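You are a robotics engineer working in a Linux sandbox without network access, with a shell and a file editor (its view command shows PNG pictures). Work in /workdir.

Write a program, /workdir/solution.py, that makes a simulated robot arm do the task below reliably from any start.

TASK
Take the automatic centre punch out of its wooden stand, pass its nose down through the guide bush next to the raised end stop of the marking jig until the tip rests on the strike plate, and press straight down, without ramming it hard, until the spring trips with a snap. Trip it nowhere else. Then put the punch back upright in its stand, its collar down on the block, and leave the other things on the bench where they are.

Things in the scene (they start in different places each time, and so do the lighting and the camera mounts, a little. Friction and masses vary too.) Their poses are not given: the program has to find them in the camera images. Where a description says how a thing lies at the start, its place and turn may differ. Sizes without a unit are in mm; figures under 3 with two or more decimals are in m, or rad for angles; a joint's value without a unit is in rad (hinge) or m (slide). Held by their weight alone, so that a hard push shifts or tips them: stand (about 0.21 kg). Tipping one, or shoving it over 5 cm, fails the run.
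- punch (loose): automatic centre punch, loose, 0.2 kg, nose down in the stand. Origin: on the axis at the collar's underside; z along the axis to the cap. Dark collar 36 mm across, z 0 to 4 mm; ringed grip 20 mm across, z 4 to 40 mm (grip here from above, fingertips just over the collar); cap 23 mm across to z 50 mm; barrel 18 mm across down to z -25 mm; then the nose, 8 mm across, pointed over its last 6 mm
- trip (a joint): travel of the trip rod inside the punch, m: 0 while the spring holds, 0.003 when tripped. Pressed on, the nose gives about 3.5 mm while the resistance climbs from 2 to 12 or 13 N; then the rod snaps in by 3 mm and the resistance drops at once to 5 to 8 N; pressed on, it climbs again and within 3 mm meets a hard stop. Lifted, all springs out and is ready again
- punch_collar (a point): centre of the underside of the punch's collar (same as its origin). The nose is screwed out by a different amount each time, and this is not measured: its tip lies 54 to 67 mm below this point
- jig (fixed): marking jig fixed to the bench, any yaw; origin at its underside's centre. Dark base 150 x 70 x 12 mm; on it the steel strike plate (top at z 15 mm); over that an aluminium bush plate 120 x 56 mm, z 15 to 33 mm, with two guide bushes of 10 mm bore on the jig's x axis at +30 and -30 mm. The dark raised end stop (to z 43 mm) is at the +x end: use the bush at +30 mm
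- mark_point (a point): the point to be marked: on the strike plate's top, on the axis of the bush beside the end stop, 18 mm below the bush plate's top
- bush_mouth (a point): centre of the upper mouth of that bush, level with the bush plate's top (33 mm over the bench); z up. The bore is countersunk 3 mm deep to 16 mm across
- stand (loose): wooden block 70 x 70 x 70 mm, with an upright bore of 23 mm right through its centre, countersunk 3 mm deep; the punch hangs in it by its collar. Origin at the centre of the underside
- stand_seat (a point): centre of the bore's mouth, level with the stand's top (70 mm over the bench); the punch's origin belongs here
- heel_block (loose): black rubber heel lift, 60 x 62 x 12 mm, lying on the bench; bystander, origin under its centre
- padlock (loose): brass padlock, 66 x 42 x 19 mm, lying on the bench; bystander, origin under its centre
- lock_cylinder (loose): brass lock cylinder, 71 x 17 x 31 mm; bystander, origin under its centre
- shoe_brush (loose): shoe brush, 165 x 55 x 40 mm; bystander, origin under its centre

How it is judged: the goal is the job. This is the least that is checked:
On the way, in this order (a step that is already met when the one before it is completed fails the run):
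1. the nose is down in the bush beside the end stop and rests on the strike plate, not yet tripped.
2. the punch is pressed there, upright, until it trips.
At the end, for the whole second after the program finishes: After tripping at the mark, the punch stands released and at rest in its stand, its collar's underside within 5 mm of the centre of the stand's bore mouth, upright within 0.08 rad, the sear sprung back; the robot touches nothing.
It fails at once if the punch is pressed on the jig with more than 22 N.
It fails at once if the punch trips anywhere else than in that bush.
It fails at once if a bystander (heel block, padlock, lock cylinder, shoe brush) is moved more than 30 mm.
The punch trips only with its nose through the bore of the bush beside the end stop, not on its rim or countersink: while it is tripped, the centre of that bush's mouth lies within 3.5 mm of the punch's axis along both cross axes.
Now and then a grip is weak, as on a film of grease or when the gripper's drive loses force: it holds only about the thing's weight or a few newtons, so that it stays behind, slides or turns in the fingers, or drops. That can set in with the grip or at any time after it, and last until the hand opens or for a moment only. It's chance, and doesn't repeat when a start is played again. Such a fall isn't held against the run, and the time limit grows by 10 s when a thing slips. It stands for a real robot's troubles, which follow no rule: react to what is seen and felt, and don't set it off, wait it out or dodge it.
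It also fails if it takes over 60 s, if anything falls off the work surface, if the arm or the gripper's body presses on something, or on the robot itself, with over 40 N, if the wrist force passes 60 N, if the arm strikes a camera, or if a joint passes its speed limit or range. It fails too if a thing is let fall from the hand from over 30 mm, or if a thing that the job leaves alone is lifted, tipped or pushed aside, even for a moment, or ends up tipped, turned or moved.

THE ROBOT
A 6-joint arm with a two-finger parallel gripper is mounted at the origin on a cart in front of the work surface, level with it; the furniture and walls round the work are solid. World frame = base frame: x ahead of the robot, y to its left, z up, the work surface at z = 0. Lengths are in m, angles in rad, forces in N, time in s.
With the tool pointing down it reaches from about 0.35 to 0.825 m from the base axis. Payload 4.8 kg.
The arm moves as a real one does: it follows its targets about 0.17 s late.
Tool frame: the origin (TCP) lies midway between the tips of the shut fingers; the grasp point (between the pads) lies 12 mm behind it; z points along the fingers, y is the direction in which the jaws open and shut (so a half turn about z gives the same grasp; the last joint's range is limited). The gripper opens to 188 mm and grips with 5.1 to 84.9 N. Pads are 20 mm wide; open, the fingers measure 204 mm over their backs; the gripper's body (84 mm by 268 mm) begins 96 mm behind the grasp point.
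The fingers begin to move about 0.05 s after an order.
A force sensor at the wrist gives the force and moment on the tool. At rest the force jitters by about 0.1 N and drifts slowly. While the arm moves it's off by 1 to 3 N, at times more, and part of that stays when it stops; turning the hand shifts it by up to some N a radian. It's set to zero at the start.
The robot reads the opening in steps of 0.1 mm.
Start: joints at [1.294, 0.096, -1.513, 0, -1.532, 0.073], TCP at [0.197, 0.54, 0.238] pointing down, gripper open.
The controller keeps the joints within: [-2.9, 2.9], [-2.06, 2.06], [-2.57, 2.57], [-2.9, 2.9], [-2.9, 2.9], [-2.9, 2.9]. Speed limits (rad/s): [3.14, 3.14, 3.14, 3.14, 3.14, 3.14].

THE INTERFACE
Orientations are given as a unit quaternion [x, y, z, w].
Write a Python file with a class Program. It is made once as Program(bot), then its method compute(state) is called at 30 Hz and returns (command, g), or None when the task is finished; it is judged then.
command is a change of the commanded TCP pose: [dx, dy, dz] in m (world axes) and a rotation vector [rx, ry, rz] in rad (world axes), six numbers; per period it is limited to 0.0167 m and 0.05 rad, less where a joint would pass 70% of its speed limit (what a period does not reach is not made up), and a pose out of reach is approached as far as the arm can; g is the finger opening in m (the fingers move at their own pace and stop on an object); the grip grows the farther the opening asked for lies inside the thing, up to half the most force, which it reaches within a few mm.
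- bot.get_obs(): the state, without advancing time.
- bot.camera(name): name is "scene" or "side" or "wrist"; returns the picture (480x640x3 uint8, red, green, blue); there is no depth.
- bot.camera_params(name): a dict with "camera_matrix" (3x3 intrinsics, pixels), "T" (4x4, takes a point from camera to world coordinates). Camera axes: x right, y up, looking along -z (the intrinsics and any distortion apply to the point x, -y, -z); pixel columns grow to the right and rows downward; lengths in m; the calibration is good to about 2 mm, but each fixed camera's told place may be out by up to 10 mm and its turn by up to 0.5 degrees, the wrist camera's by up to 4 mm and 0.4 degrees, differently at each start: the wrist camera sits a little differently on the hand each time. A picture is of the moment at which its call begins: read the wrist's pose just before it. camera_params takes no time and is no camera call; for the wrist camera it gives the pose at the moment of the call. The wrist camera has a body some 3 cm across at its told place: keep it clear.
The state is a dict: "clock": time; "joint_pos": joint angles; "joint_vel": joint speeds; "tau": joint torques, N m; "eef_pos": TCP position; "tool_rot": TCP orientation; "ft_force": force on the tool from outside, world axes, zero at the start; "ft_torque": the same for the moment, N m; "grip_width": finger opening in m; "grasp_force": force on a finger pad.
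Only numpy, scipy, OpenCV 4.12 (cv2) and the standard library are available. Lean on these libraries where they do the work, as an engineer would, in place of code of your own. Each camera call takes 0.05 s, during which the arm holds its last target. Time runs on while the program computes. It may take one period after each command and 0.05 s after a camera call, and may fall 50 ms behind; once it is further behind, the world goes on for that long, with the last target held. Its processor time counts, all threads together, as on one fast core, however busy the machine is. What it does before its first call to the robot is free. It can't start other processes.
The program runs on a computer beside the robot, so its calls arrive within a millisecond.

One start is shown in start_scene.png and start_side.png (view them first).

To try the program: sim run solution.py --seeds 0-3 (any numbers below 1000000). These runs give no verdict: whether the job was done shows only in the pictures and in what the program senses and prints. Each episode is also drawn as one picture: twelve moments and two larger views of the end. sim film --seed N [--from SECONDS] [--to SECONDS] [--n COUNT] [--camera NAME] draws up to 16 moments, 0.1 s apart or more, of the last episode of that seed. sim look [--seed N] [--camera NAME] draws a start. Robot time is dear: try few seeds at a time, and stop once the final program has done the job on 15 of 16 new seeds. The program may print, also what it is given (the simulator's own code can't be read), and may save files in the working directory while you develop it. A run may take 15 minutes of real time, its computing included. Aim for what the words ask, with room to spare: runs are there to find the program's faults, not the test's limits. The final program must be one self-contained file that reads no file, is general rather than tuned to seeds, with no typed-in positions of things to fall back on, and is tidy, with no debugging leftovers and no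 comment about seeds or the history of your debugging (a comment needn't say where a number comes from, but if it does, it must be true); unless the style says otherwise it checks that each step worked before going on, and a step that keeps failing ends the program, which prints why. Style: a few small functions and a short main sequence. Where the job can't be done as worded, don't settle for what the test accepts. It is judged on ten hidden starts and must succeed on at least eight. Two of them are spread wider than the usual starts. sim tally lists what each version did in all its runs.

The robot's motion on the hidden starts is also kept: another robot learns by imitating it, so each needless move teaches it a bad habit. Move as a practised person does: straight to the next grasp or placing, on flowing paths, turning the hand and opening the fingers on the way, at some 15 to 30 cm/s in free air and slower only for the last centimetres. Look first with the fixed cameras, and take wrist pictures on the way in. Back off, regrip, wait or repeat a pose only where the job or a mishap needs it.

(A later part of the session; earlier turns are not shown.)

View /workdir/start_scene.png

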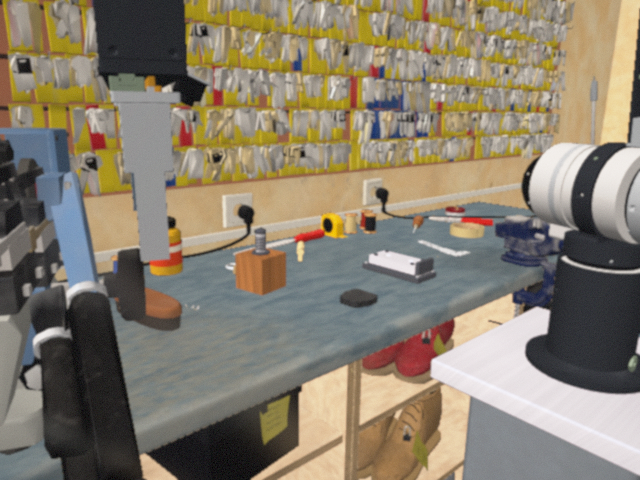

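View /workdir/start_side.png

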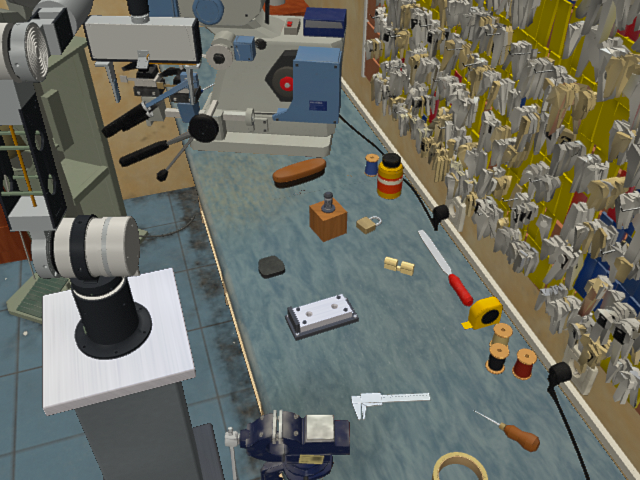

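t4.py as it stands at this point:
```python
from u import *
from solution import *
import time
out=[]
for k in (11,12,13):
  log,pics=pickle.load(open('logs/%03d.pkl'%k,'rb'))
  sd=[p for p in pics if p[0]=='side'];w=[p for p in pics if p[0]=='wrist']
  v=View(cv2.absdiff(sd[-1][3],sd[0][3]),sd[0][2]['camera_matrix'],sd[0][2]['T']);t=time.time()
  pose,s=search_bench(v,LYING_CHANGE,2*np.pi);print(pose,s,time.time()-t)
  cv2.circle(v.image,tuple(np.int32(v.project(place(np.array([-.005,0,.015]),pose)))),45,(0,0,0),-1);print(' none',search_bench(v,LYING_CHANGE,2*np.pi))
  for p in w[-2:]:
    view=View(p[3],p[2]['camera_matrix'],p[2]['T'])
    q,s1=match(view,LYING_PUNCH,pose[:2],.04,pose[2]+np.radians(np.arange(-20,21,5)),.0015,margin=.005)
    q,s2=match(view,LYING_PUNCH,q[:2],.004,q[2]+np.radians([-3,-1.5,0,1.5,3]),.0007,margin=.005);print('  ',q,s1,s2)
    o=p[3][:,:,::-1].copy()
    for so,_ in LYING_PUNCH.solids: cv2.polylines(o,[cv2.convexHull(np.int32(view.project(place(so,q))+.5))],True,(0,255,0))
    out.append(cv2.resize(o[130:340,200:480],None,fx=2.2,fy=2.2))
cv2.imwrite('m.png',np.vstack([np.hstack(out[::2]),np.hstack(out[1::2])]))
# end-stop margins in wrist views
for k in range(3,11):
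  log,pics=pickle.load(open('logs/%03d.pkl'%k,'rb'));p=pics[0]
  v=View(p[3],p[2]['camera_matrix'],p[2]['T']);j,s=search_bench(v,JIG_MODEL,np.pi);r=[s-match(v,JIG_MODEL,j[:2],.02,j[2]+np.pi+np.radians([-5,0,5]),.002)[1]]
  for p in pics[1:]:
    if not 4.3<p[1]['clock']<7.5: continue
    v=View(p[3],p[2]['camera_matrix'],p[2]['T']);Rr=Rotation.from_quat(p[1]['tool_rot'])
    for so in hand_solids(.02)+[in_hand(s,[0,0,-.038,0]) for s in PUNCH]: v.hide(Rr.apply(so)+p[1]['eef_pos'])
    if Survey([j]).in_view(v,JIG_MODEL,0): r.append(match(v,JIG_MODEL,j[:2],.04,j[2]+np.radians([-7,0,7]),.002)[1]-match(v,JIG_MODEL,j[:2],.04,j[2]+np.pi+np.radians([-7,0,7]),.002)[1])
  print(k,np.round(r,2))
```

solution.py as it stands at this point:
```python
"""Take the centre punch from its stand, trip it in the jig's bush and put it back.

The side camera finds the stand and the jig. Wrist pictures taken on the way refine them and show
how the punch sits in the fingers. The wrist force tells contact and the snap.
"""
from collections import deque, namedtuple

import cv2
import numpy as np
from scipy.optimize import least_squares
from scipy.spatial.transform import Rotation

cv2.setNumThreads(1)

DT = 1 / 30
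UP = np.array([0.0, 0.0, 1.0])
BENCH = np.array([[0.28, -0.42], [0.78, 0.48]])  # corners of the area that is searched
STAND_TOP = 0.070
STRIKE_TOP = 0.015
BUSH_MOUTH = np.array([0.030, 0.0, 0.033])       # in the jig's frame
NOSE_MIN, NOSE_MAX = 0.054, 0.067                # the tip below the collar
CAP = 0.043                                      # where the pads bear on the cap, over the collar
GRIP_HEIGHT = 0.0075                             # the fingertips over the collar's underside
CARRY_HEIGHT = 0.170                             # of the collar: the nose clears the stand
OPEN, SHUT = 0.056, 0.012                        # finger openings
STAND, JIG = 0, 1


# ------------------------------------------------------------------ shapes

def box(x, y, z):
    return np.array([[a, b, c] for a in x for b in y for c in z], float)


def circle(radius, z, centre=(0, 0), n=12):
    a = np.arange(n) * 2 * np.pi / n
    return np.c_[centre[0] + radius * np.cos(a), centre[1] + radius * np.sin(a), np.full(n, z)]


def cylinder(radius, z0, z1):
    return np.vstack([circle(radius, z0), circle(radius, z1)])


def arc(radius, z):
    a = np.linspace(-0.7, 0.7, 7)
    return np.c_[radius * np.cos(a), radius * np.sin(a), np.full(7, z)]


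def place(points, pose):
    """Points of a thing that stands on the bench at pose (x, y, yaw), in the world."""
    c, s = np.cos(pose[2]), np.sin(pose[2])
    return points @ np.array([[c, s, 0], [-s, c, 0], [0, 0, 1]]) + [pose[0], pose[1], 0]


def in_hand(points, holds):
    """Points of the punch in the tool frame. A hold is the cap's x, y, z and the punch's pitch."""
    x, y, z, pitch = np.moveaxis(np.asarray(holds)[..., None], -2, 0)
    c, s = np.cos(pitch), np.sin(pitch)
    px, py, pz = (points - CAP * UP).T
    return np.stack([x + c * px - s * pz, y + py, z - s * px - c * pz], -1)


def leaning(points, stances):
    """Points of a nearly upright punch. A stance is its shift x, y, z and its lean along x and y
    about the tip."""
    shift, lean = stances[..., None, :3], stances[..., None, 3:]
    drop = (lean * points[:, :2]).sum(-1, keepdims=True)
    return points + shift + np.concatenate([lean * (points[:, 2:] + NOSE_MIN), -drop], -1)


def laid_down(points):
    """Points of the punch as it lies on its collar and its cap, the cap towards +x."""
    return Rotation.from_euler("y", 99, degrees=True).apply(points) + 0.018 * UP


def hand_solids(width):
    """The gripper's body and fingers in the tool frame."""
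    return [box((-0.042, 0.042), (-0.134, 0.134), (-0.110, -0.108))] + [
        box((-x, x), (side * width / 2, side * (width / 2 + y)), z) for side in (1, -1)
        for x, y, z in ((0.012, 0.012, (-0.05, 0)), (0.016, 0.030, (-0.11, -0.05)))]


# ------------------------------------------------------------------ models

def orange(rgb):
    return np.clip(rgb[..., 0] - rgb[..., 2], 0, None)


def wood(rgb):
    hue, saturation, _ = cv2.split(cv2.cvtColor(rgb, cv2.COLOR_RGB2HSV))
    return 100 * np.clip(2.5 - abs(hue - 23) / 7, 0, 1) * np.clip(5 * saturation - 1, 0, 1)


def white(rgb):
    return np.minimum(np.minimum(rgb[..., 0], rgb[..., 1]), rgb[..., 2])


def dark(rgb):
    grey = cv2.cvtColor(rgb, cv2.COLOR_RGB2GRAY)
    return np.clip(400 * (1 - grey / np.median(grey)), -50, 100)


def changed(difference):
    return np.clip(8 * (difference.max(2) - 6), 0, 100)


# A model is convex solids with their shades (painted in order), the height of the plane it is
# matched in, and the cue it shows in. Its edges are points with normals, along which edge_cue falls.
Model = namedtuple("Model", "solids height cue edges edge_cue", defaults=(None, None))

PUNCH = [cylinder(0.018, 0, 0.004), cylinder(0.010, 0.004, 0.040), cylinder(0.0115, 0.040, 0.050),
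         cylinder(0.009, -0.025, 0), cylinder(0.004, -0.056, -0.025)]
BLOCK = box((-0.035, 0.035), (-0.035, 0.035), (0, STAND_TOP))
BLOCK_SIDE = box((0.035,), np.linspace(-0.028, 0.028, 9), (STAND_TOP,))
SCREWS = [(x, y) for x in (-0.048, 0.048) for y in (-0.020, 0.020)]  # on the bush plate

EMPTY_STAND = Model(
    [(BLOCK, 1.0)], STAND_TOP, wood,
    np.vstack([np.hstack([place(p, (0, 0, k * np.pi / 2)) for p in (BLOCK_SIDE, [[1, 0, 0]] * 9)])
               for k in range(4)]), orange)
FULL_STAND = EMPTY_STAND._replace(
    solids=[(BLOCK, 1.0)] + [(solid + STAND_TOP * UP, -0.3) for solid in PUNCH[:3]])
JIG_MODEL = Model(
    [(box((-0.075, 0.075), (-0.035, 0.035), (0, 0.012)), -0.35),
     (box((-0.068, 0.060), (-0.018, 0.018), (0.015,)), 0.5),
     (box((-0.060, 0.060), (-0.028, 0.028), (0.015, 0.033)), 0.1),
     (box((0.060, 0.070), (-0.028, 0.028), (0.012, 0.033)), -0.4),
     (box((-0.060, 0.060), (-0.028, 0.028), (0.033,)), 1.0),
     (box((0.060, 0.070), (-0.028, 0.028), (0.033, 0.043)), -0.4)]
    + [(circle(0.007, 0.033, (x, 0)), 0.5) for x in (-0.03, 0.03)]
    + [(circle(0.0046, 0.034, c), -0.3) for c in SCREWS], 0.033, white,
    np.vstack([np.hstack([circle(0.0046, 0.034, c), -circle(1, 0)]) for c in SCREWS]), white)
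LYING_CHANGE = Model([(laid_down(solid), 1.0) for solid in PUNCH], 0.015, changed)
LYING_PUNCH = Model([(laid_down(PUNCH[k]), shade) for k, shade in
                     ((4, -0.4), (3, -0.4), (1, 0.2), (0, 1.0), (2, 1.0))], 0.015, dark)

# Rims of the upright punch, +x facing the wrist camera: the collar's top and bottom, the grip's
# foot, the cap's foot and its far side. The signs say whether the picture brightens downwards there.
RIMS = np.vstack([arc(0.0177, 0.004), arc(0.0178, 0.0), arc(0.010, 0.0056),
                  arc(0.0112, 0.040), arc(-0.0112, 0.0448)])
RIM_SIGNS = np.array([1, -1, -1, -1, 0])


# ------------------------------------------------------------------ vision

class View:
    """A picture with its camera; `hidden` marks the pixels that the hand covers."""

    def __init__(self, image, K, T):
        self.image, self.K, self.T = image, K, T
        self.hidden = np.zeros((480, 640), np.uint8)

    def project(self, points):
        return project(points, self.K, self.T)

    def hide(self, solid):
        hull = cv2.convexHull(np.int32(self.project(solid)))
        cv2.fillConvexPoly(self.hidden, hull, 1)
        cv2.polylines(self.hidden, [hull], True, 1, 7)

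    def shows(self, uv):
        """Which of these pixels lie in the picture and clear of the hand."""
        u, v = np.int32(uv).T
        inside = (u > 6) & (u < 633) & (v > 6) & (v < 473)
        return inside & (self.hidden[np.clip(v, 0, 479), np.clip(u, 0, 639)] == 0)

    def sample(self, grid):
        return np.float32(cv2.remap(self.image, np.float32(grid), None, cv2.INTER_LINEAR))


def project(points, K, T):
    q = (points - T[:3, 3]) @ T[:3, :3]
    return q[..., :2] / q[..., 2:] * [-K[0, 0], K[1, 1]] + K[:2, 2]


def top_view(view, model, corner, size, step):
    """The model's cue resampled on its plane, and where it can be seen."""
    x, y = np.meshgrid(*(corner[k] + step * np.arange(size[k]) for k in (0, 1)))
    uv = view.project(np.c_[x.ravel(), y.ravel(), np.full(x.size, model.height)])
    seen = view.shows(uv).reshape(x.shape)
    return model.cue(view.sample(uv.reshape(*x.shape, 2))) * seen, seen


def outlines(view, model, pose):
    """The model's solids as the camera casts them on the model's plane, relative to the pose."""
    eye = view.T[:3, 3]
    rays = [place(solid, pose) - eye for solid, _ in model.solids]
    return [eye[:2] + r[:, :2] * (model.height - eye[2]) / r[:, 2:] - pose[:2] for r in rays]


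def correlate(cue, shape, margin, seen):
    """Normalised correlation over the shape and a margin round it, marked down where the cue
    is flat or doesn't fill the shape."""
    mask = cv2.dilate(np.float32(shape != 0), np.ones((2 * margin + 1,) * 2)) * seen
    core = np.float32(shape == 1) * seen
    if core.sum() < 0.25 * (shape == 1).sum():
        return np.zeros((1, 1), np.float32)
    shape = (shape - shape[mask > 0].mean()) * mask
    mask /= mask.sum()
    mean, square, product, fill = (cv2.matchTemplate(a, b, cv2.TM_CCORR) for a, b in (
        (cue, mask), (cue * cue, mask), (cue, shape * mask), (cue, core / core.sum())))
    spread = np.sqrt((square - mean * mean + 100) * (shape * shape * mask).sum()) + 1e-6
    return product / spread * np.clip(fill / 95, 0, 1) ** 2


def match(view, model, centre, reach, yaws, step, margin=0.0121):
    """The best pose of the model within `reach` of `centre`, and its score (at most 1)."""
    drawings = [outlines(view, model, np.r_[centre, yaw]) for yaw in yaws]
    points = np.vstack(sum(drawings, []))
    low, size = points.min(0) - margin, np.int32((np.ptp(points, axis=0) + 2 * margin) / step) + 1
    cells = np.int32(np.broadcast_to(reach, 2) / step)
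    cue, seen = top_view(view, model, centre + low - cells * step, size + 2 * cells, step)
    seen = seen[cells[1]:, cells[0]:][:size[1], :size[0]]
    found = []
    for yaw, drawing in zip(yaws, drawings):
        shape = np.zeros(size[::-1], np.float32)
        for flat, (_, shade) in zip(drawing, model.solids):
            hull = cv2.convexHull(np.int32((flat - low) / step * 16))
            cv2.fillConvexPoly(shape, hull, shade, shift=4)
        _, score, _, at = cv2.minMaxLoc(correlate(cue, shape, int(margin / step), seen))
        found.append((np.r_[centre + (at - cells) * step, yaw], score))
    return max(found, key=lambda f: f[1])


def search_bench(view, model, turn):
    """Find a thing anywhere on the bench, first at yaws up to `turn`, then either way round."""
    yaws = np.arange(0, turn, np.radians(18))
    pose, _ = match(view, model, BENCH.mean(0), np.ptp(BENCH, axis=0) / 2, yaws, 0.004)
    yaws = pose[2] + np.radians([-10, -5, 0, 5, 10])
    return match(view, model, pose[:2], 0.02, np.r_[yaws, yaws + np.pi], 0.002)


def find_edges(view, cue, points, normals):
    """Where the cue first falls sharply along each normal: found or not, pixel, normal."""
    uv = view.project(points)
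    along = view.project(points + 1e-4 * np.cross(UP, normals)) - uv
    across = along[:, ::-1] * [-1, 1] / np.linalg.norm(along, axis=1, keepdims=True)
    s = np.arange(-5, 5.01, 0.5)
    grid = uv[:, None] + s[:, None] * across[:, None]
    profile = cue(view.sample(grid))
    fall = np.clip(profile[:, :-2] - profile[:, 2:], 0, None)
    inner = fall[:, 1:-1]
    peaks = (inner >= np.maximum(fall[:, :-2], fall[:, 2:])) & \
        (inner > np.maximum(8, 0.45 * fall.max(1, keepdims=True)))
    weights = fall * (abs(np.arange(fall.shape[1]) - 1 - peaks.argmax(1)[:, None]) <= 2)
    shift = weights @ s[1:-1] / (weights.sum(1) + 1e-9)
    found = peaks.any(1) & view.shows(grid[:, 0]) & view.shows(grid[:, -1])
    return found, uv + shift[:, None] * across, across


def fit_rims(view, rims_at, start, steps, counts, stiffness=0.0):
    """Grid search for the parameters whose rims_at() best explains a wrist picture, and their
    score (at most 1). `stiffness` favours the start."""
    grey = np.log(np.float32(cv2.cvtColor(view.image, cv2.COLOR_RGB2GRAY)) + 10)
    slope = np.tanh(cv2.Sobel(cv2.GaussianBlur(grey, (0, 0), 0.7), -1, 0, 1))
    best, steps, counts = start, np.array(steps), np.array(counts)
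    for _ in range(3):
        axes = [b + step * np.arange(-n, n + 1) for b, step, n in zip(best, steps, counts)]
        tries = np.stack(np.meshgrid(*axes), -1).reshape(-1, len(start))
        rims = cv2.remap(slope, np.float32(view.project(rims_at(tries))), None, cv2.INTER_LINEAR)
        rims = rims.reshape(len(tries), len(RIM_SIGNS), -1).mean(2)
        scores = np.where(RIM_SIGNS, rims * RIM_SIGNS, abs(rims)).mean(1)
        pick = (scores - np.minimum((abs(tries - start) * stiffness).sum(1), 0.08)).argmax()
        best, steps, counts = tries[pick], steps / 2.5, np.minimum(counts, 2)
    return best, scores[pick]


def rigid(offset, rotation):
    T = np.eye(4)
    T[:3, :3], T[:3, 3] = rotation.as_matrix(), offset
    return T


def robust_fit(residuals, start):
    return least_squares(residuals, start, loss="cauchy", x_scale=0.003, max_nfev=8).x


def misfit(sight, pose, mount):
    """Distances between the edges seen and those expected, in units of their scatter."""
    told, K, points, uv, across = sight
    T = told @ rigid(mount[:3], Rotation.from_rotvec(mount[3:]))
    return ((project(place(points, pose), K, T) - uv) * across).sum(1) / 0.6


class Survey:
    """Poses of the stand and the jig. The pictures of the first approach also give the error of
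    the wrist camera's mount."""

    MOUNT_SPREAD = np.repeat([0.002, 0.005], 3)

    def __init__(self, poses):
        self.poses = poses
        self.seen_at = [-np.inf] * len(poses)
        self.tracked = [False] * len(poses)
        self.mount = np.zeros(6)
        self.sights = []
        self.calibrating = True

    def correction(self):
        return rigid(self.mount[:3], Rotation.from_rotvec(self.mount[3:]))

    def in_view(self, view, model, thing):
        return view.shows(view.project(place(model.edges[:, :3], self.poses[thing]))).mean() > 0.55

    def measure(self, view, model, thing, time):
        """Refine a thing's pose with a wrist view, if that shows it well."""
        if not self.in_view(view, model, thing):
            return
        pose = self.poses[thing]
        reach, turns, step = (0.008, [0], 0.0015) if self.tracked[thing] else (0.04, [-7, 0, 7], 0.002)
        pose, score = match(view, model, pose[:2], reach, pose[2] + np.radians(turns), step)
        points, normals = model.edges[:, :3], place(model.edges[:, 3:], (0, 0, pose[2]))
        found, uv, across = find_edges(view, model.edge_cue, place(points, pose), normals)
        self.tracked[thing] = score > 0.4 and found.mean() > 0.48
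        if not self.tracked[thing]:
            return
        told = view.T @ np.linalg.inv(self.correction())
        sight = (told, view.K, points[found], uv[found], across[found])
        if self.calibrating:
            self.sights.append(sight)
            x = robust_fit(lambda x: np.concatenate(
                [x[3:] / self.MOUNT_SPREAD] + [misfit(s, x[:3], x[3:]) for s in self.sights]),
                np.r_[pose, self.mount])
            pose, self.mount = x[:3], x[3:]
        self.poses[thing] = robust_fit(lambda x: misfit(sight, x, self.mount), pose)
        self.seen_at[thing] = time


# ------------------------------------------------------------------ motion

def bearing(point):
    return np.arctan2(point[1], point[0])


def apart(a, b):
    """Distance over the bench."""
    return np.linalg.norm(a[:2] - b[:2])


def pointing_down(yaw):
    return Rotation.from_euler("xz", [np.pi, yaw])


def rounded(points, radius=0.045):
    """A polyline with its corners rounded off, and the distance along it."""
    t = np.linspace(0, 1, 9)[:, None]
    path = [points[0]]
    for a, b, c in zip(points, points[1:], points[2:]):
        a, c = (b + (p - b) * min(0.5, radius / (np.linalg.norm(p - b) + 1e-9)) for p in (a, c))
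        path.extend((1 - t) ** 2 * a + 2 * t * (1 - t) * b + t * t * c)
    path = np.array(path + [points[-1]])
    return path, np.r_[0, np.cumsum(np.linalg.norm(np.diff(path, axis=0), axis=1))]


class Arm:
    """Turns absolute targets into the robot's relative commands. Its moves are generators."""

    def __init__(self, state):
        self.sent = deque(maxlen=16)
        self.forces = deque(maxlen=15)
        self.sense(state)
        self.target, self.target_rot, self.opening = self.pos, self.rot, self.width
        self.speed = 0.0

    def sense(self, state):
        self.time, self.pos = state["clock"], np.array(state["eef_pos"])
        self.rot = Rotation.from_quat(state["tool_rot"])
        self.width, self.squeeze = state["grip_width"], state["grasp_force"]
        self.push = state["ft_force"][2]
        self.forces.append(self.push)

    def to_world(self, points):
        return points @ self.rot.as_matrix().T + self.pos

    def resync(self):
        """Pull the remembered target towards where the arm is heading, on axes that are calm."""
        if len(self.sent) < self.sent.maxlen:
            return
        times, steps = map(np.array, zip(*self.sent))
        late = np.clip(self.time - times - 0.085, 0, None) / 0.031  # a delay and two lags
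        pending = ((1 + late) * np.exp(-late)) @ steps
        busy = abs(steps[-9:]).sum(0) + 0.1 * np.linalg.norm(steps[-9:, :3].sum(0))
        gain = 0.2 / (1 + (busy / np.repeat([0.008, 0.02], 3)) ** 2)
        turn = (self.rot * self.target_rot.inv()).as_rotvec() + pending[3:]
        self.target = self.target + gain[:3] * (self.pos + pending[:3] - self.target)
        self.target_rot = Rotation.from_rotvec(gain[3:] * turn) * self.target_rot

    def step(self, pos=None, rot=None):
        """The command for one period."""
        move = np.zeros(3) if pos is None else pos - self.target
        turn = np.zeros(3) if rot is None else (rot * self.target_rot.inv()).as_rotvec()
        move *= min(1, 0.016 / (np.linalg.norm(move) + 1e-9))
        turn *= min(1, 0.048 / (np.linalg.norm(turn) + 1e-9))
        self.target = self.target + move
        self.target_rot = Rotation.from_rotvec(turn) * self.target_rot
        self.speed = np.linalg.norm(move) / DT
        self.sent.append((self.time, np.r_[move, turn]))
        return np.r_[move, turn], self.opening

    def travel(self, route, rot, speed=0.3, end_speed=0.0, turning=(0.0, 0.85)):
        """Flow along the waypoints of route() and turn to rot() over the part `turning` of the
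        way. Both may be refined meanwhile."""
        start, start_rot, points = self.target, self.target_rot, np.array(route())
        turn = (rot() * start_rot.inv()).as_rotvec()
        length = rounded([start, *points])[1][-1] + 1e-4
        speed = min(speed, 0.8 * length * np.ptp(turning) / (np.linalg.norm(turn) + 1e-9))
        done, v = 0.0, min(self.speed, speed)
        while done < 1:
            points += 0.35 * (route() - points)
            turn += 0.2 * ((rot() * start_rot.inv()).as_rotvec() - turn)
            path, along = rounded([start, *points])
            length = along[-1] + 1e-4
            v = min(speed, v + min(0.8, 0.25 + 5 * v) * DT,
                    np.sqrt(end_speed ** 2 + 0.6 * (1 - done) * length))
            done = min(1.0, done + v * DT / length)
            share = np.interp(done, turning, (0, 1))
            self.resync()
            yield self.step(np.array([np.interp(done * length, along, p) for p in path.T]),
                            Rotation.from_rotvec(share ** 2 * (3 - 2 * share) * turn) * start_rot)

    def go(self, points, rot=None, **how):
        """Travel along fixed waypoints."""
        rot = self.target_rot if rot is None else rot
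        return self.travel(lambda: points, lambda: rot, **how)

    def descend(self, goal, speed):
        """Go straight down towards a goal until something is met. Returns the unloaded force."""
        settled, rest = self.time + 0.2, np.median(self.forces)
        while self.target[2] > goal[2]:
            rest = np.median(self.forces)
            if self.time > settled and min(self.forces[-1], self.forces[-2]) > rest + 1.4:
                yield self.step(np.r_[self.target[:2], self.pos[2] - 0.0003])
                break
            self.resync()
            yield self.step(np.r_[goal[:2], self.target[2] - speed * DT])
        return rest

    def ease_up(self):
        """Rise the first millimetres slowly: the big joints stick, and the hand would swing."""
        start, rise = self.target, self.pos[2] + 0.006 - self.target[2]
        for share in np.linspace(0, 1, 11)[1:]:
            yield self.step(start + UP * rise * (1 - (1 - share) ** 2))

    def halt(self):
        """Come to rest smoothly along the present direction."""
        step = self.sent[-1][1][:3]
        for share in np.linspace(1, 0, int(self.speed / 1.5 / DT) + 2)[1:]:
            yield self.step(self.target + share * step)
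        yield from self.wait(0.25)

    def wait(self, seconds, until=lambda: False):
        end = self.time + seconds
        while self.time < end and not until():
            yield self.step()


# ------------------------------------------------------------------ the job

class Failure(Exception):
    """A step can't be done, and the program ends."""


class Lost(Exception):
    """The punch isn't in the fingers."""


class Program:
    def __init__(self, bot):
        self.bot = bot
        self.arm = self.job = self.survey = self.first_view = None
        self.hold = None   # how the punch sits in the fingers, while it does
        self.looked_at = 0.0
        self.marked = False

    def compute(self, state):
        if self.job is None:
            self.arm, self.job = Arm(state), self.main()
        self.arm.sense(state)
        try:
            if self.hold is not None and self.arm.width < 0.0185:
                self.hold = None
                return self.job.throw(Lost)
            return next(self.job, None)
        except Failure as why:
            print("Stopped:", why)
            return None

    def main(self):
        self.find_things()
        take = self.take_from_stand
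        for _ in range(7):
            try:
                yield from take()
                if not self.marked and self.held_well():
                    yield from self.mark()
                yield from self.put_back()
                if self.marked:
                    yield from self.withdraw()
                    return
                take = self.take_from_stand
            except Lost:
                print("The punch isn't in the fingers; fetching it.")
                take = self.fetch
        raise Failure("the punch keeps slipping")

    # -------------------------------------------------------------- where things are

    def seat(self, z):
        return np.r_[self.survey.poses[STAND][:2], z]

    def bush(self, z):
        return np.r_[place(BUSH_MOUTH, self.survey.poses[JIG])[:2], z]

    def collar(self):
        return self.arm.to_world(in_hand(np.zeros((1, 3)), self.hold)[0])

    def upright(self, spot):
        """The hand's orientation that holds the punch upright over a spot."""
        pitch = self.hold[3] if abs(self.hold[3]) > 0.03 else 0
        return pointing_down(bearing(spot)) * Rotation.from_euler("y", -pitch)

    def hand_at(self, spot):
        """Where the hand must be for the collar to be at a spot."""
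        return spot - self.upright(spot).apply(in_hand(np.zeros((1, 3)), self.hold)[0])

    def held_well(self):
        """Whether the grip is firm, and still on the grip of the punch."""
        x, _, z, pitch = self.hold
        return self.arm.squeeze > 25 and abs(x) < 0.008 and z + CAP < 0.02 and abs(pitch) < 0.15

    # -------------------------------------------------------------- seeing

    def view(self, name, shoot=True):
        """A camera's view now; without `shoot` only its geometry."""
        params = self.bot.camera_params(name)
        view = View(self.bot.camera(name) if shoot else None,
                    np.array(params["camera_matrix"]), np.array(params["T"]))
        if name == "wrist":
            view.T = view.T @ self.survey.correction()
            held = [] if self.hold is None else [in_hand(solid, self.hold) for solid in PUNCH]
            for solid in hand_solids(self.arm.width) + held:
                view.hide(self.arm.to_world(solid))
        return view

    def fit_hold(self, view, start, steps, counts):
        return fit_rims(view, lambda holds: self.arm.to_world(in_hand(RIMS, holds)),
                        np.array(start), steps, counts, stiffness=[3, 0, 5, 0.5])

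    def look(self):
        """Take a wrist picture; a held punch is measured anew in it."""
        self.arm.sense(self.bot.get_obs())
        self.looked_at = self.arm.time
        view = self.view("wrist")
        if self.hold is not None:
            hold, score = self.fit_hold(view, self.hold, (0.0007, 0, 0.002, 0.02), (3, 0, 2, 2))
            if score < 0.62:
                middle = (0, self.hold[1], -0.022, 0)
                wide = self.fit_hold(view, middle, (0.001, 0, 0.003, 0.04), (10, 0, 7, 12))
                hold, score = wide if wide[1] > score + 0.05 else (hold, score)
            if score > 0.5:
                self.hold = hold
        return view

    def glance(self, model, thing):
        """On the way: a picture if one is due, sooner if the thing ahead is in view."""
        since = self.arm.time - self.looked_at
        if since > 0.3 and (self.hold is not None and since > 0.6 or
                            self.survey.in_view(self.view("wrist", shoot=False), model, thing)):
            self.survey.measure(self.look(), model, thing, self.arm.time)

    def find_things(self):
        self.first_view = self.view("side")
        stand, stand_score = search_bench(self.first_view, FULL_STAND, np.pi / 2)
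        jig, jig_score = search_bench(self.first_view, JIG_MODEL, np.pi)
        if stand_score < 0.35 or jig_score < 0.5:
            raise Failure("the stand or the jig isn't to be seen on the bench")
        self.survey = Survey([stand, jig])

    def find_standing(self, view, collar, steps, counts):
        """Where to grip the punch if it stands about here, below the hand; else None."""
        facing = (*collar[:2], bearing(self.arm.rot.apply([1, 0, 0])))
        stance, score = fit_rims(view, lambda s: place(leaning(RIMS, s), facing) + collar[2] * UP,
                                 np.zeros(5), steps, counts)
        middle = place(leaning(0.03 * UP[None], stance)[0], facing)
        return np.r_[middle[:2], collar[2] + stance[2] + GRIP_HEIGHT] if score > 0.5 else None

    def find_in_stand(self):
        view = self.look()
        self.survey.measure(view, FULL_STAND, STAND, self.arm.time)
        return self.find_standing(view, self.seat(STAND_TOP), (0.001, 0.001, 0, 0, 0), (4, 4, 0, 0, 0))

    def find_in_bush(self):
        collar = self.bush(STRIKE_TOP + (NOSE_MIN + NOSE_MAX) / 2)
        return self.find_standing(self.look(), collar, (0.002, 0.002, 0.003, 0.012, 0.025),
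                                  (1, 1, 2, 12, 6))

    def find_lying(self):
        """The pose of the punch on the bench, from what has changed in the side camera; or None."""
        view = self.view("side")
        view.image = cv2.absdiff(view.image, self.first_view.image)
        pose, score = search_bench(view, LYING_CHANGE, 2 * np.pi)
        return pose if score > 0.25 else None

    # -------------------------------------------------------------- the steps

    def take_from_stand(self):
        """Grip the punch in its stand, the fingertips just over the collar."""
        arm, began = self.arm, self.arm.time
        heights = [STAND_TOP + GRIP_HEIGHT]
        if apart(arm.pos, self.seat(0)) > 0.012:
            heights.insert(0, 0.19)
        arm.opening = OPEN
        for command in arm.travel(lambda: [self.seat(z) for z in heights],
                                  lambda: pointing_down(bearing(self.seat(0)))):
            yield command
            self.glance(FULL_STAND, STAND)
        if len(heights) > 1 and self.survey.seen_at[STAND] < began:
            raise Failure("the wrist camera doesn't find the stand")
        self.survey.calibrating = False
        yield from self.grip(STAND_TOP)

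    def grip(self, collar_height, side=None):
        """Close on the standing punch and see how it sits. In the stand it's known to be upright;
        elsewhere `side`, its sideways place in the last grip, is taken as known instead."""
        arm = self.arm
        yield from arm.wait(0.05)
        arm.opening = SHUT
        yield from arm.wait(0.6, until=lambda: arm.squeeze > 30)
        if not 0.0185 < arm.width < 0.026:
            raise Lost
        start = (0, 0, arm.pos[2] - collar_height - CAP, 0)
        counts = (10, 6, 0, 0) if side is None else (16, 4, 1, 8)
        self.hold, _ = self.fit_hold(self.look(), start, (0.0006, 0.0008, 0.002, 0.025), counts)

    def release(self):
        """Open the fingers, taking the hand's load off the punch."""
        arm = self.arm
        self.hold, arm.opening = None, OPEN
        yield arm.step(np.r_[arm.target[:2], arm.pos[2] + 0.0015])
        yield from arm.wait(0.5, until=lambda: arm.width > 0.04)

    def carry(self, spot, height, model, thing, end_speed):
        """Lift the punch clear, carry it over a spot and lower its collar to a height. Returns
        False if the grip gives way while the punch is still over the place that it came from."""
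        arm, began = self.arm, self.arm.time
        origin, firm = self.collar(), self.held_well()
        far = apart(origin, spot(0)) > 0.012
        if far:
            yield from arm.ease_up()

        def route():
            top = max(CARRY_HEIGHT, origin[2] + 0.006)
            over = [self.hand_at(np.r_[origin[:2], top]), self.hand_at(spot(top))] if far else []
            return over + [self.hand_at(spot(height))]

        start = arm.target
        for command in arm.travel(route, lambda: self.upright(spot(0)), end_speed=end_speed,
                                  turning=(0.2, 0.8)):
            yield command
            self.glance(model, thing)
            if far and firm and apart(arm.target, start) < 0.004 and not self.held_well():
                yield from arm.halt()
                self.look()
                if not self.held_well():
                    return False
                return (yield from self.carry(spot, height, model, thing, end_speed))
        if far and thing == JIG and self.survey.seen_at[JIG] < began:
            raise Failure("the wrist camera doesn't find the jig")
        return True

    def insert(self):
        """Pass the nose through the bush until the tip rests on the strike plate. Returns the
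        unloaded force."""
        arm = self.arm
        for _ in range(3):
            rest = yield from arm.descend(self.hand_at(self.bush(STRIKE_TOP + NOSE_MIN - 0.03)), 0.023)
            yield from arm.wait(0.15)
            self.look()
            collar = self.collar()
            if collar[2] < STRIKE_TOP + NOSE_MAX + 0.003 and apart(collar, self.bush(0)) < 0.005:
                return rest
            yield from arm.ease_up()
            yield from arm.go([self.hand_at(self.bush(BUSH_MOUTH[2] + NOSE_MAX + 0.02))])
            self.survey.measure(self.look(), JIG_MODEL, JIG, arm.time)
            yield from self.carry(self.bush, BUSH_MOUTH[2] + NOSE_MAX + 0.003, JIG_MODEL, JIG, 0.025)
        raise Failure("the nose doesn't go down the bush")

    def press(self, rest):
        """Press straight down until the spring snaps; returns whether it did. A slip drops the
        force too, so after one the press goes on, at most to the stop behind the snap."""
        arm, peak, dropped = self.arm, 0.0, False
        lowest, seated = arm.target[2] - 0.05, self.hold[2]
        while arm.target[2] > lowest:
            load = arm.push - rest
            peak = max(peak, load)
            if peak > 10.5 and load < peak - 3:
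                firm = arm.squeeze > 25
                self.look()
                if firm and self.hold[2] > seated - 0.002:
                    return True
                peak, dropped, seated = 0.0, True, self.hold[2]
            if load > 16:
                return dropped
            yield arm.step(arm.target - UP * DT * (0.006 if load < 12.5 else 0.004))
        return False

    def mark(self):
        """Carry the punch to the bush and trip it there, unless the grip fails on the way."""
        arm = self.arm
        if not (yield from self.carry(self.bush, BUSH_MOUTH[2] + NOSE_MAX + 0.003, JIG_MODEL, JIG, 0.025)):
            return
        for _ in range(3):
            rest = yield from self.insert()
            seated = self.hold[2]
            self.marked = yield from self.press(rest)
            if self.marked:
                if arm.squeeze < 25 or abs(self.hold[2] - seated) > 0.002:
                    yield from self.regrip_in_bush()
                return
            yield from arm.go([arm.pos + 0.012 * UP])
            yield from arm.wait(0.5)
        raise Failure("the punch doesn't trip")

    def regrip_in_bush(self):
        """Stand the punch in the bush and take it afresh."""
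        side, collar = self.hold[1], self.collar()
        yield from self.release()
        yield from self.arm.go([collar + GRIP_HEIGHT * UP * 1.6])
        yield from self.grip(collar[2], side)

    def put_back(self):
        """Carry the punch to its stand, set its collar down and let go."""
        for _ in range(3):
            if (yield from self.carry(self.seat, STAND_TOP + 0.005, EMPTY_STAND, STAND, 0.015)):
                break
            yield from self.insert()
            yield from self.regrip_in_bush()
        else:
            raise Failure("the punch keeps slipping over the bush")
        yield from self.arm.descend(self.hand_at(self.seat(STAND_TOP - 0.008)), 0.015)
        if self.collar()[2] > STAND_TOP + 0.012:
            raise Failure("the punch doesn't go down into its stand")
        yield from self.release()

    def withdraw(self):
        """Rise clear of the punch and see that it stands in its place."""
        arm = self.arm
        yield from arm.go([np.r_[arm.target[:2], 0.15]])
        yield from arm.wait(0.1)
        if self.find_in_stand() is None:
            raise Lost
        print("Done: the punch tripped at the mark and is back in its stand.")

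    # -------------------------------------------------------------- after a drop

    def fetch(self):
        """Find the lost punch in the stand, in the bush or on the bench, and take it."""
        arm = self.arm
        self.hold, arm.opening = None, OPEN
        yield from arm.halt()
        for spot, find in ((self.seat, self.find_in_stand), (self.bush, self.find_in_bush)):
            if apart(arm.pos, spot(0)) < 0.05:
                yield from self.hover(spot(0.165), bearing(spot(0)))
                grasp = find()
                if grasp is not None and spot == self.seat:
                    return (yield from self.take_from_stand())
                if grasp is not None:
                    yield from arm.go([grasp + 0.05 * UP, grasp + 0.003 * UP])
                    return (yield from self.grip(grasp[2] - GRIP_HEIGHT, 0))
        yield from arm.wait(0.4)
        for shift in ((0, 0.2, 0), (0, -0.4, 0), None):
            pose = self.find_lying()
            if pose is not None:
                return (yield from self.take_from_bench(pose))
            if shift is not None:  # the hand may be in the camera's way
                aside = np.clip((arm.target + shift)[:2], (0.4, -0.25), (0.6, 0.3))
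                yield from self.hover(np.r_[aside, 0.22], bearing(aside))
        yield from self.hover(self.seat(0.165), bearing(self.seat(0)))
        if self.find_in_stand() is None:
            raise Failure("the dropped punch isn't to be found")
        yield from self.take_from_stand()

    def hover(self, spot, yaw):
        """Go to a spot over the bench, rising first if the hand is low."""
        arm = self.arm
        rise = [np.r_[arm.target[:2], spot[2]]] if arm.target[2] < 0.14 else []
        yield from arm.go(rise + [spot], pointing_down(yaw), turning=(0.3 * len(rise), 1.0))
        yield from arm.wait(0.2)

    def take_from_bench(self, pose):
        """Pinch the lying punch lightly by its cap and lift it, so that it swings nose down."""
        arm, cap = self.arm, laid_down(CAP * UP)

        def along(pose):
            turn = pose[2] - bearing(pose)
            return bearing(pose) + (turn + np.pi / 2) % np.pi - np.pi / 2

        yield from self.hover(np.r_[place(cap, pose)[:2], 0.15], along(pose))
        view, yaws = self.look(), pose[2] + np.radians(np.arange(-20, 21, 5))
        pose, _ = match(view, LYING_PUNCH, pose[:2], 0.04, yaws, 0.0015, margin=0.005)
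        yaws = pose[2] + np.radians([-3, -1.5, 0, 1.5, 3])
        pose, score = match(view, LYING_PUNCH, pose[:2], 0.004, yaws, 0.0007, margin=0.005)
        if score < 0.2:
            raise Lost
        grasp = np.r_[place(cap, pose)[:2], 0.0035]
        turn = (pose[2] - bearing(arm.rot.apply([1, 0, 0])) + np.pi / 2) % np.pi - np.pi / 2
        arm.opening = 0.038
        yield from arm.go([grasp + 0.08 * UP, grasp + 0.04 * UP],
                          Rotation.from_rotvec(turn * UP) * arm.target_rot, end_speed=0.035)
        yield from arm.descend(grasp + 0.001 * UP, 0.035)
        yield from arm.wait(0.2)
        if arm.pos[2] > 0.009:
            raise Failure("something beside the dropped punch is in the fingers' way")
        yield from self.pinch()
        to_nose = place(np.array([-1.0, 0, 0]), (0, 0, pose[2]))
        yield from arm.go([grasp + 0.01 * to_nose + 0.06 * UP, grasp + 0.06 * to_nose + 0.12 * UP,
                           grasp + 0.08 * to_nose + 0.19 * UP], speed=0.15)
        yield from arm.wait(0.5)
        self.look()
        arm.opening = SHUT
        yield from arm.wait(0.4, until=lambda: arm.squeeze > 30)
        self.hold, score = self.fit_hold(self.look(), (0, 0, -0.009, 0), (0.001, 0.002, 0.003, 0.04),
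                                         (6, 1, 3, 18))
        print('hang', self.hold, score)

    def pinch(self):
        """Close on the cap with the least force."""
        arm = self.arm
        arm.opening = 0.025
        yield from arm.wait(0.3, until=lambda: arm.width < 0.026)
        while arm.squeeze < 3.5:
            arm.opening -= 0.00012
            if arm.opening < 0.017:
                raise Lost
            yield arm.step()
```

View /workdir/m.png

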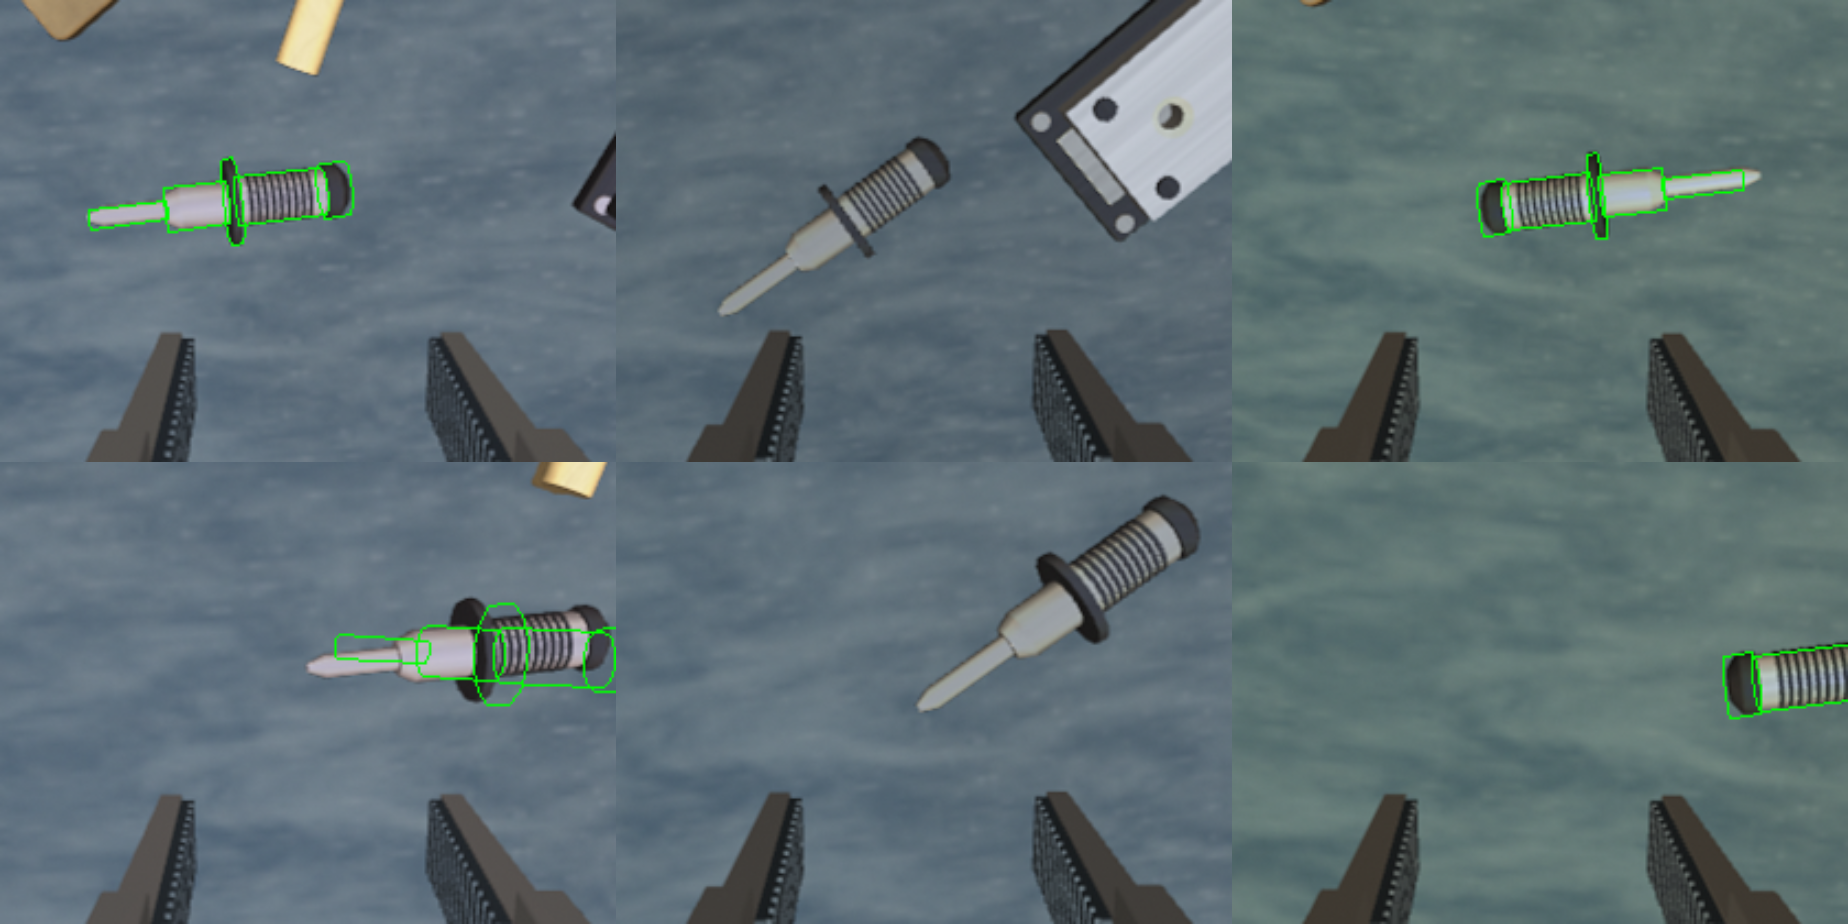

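```bash
cd /workdir; python3 - <<'E'
s=open('solution.py').read()
s=s.replace("np.clip(400 * (1 - grey / np.median(grey)), -50, 100)","np.clip(700 * (1 - grey / (np.median(grey) + 1)), -100, 100)")
s=s.replace("""LYING_PUNCH = Model([(laid_down(PUNCH[k]), shade) for k, shade in
                     ((4, -0.4), (3, -0.4), (1, 0.2), (0, 1.0), (2, 1.0))], 0.015, dark)""",
"""LYING_PUNCH = Model([(laid_down(solid), shade) for solid, shade in (
    (PUNCH[4], -0.9), (PUNCH[3], -0.9), (PUNCH[1], -0.2), (PUNCH[0], 0.9),
    (cylinder(0.0105, 0.041, 0.048), 0.9), (cylinder(0.005, 0.044, 0.046), 1.0))], 0.015, dark)""")
s=s.replace("np.clip(8 * (difference.max(2) - 6), 0, 100)","np.clip(15 * (difference.max(2) - 5), 0, 100)")
s=s.replace('''def find_edges(''','''def search_changes(view, model):
    """The best match of the model among the small blobs of a difference picture, or None."""
    blobs = cv2.morphologyEx(np.uint8(cv2.blur(view.image.max(2), (3, 3)) > 10) * (1 - view.hidden),
                             cv2.MORPH_CLOSE, np.ones((3, 3)))
    _, _, stats, centres = cv2.connectedComponentsWithStats(blobs)
    best = (None, 0.3)
    for area, (u, v) in zip(stats[:, cv2.CC_STAT_AREA], centres):
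        ray = view.T[:3, :3] @ (np.linalg.solve(view.K, [u, v, 1]) * [1, -1, -1])
        spot = view.T[:2, 3] + ray[:2] * (model.height - view.T[2, 3]) / ray[2]
        if 100 < area < 1200 and np.all((spot > BENCH[0]) & (spot < BENCH[1])):
            found = match(view, model, spot, 0.03, np.radians(np.arange(0, 360, 10)), 0.002)
            best = max(best, found, key=lambda f: f[1])
    return best[0]


def find_edges(''')
s=s.replace("""        pose, score = search_bench(view, LYING_CHANGE, 2 * np.pi)
        return pose if score > 0.25 else None""","""        view.hide(place(np.vstack([BLOCK, PUNCH[2] + STAND_TOP * UP]), self.first_stand))
        return search_changes(view, LYING_CHANGE)""")
s=s.replace("self.survey = Survey([stand, jig])","self.survey, self.first_stand = Survey([stand, jig]), stand")
s=s.replace("self.arm = self.job = self.survey = self.first_view = None","self.arm = self.job = self.survey = self.first_view = self.first_stand = None")
open('solution.py','w').write(s)
s=open('t4.py').read()
s=s[:s.index('# end-stop')]
s=s.replace("  pose,s=search_bench(v,LYING_CHANGE,2*np.pi);print(pose,s,time.time()-t)","""  st,_=search_bench(View(sd[0][3],v.K,v.T),FULL_STAND,np.pi/2);v.hide(place(np.vstack([BLOCK, PUNCH[2] + STAND_TOP * UP]),st));t=time.time()
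  pose=search_changes(v,LYING_CHANGE);print(pose,time.time()-t,match(v,LYING_CHANGE,pose[:2],.01,[pose[2]],.002)[1],match(v,LYING_CHANGE,pose[:2],.03,[pose[2]+np.pi],.002)[1])""").replace("search_bench(v,LYING_CHANGE,2*np.pi))","search_changes(v,LYING_CHANGE))")
open('t4.py','w').write(s)
E
python3 t4.py
```

View /workdir/m.png

```text
[0.6091 0.0101 4.7124] 0.4687321186065674 0.8903102874755859 0.5143808126449585
 none None
   [ 0.5933 -0.0056  4.7124] 0.5727948546409607 0.5745667815208435
   [ 0.5941 -0.0101  4.7124] 0.5063243508338928 0.5241059064865112
[ 0.5723 -0.0509  5.236 ] 0.4668271541595459 0.8251730799674988 0.3038656711578369
 none None
   [ 0.5754 -0.0599  5.2098] 0.5779049396514893 0.6257085800170898
   [ 0.5768 -0.0658  5.1225] 0.510909914970398 0.5450311899185181
[ 0.5712 -0.0466  1.7453] 0.44014763832092285 0.8157002329826355 0.302975058555603
 none None
   [ 0.5689 -0.0339  1.8064] 0.5672464966773987 0.5841272473335266
   [ 0.5689 -0.036   1.8326] 0.5422261953353882 0.5797733068466187
```

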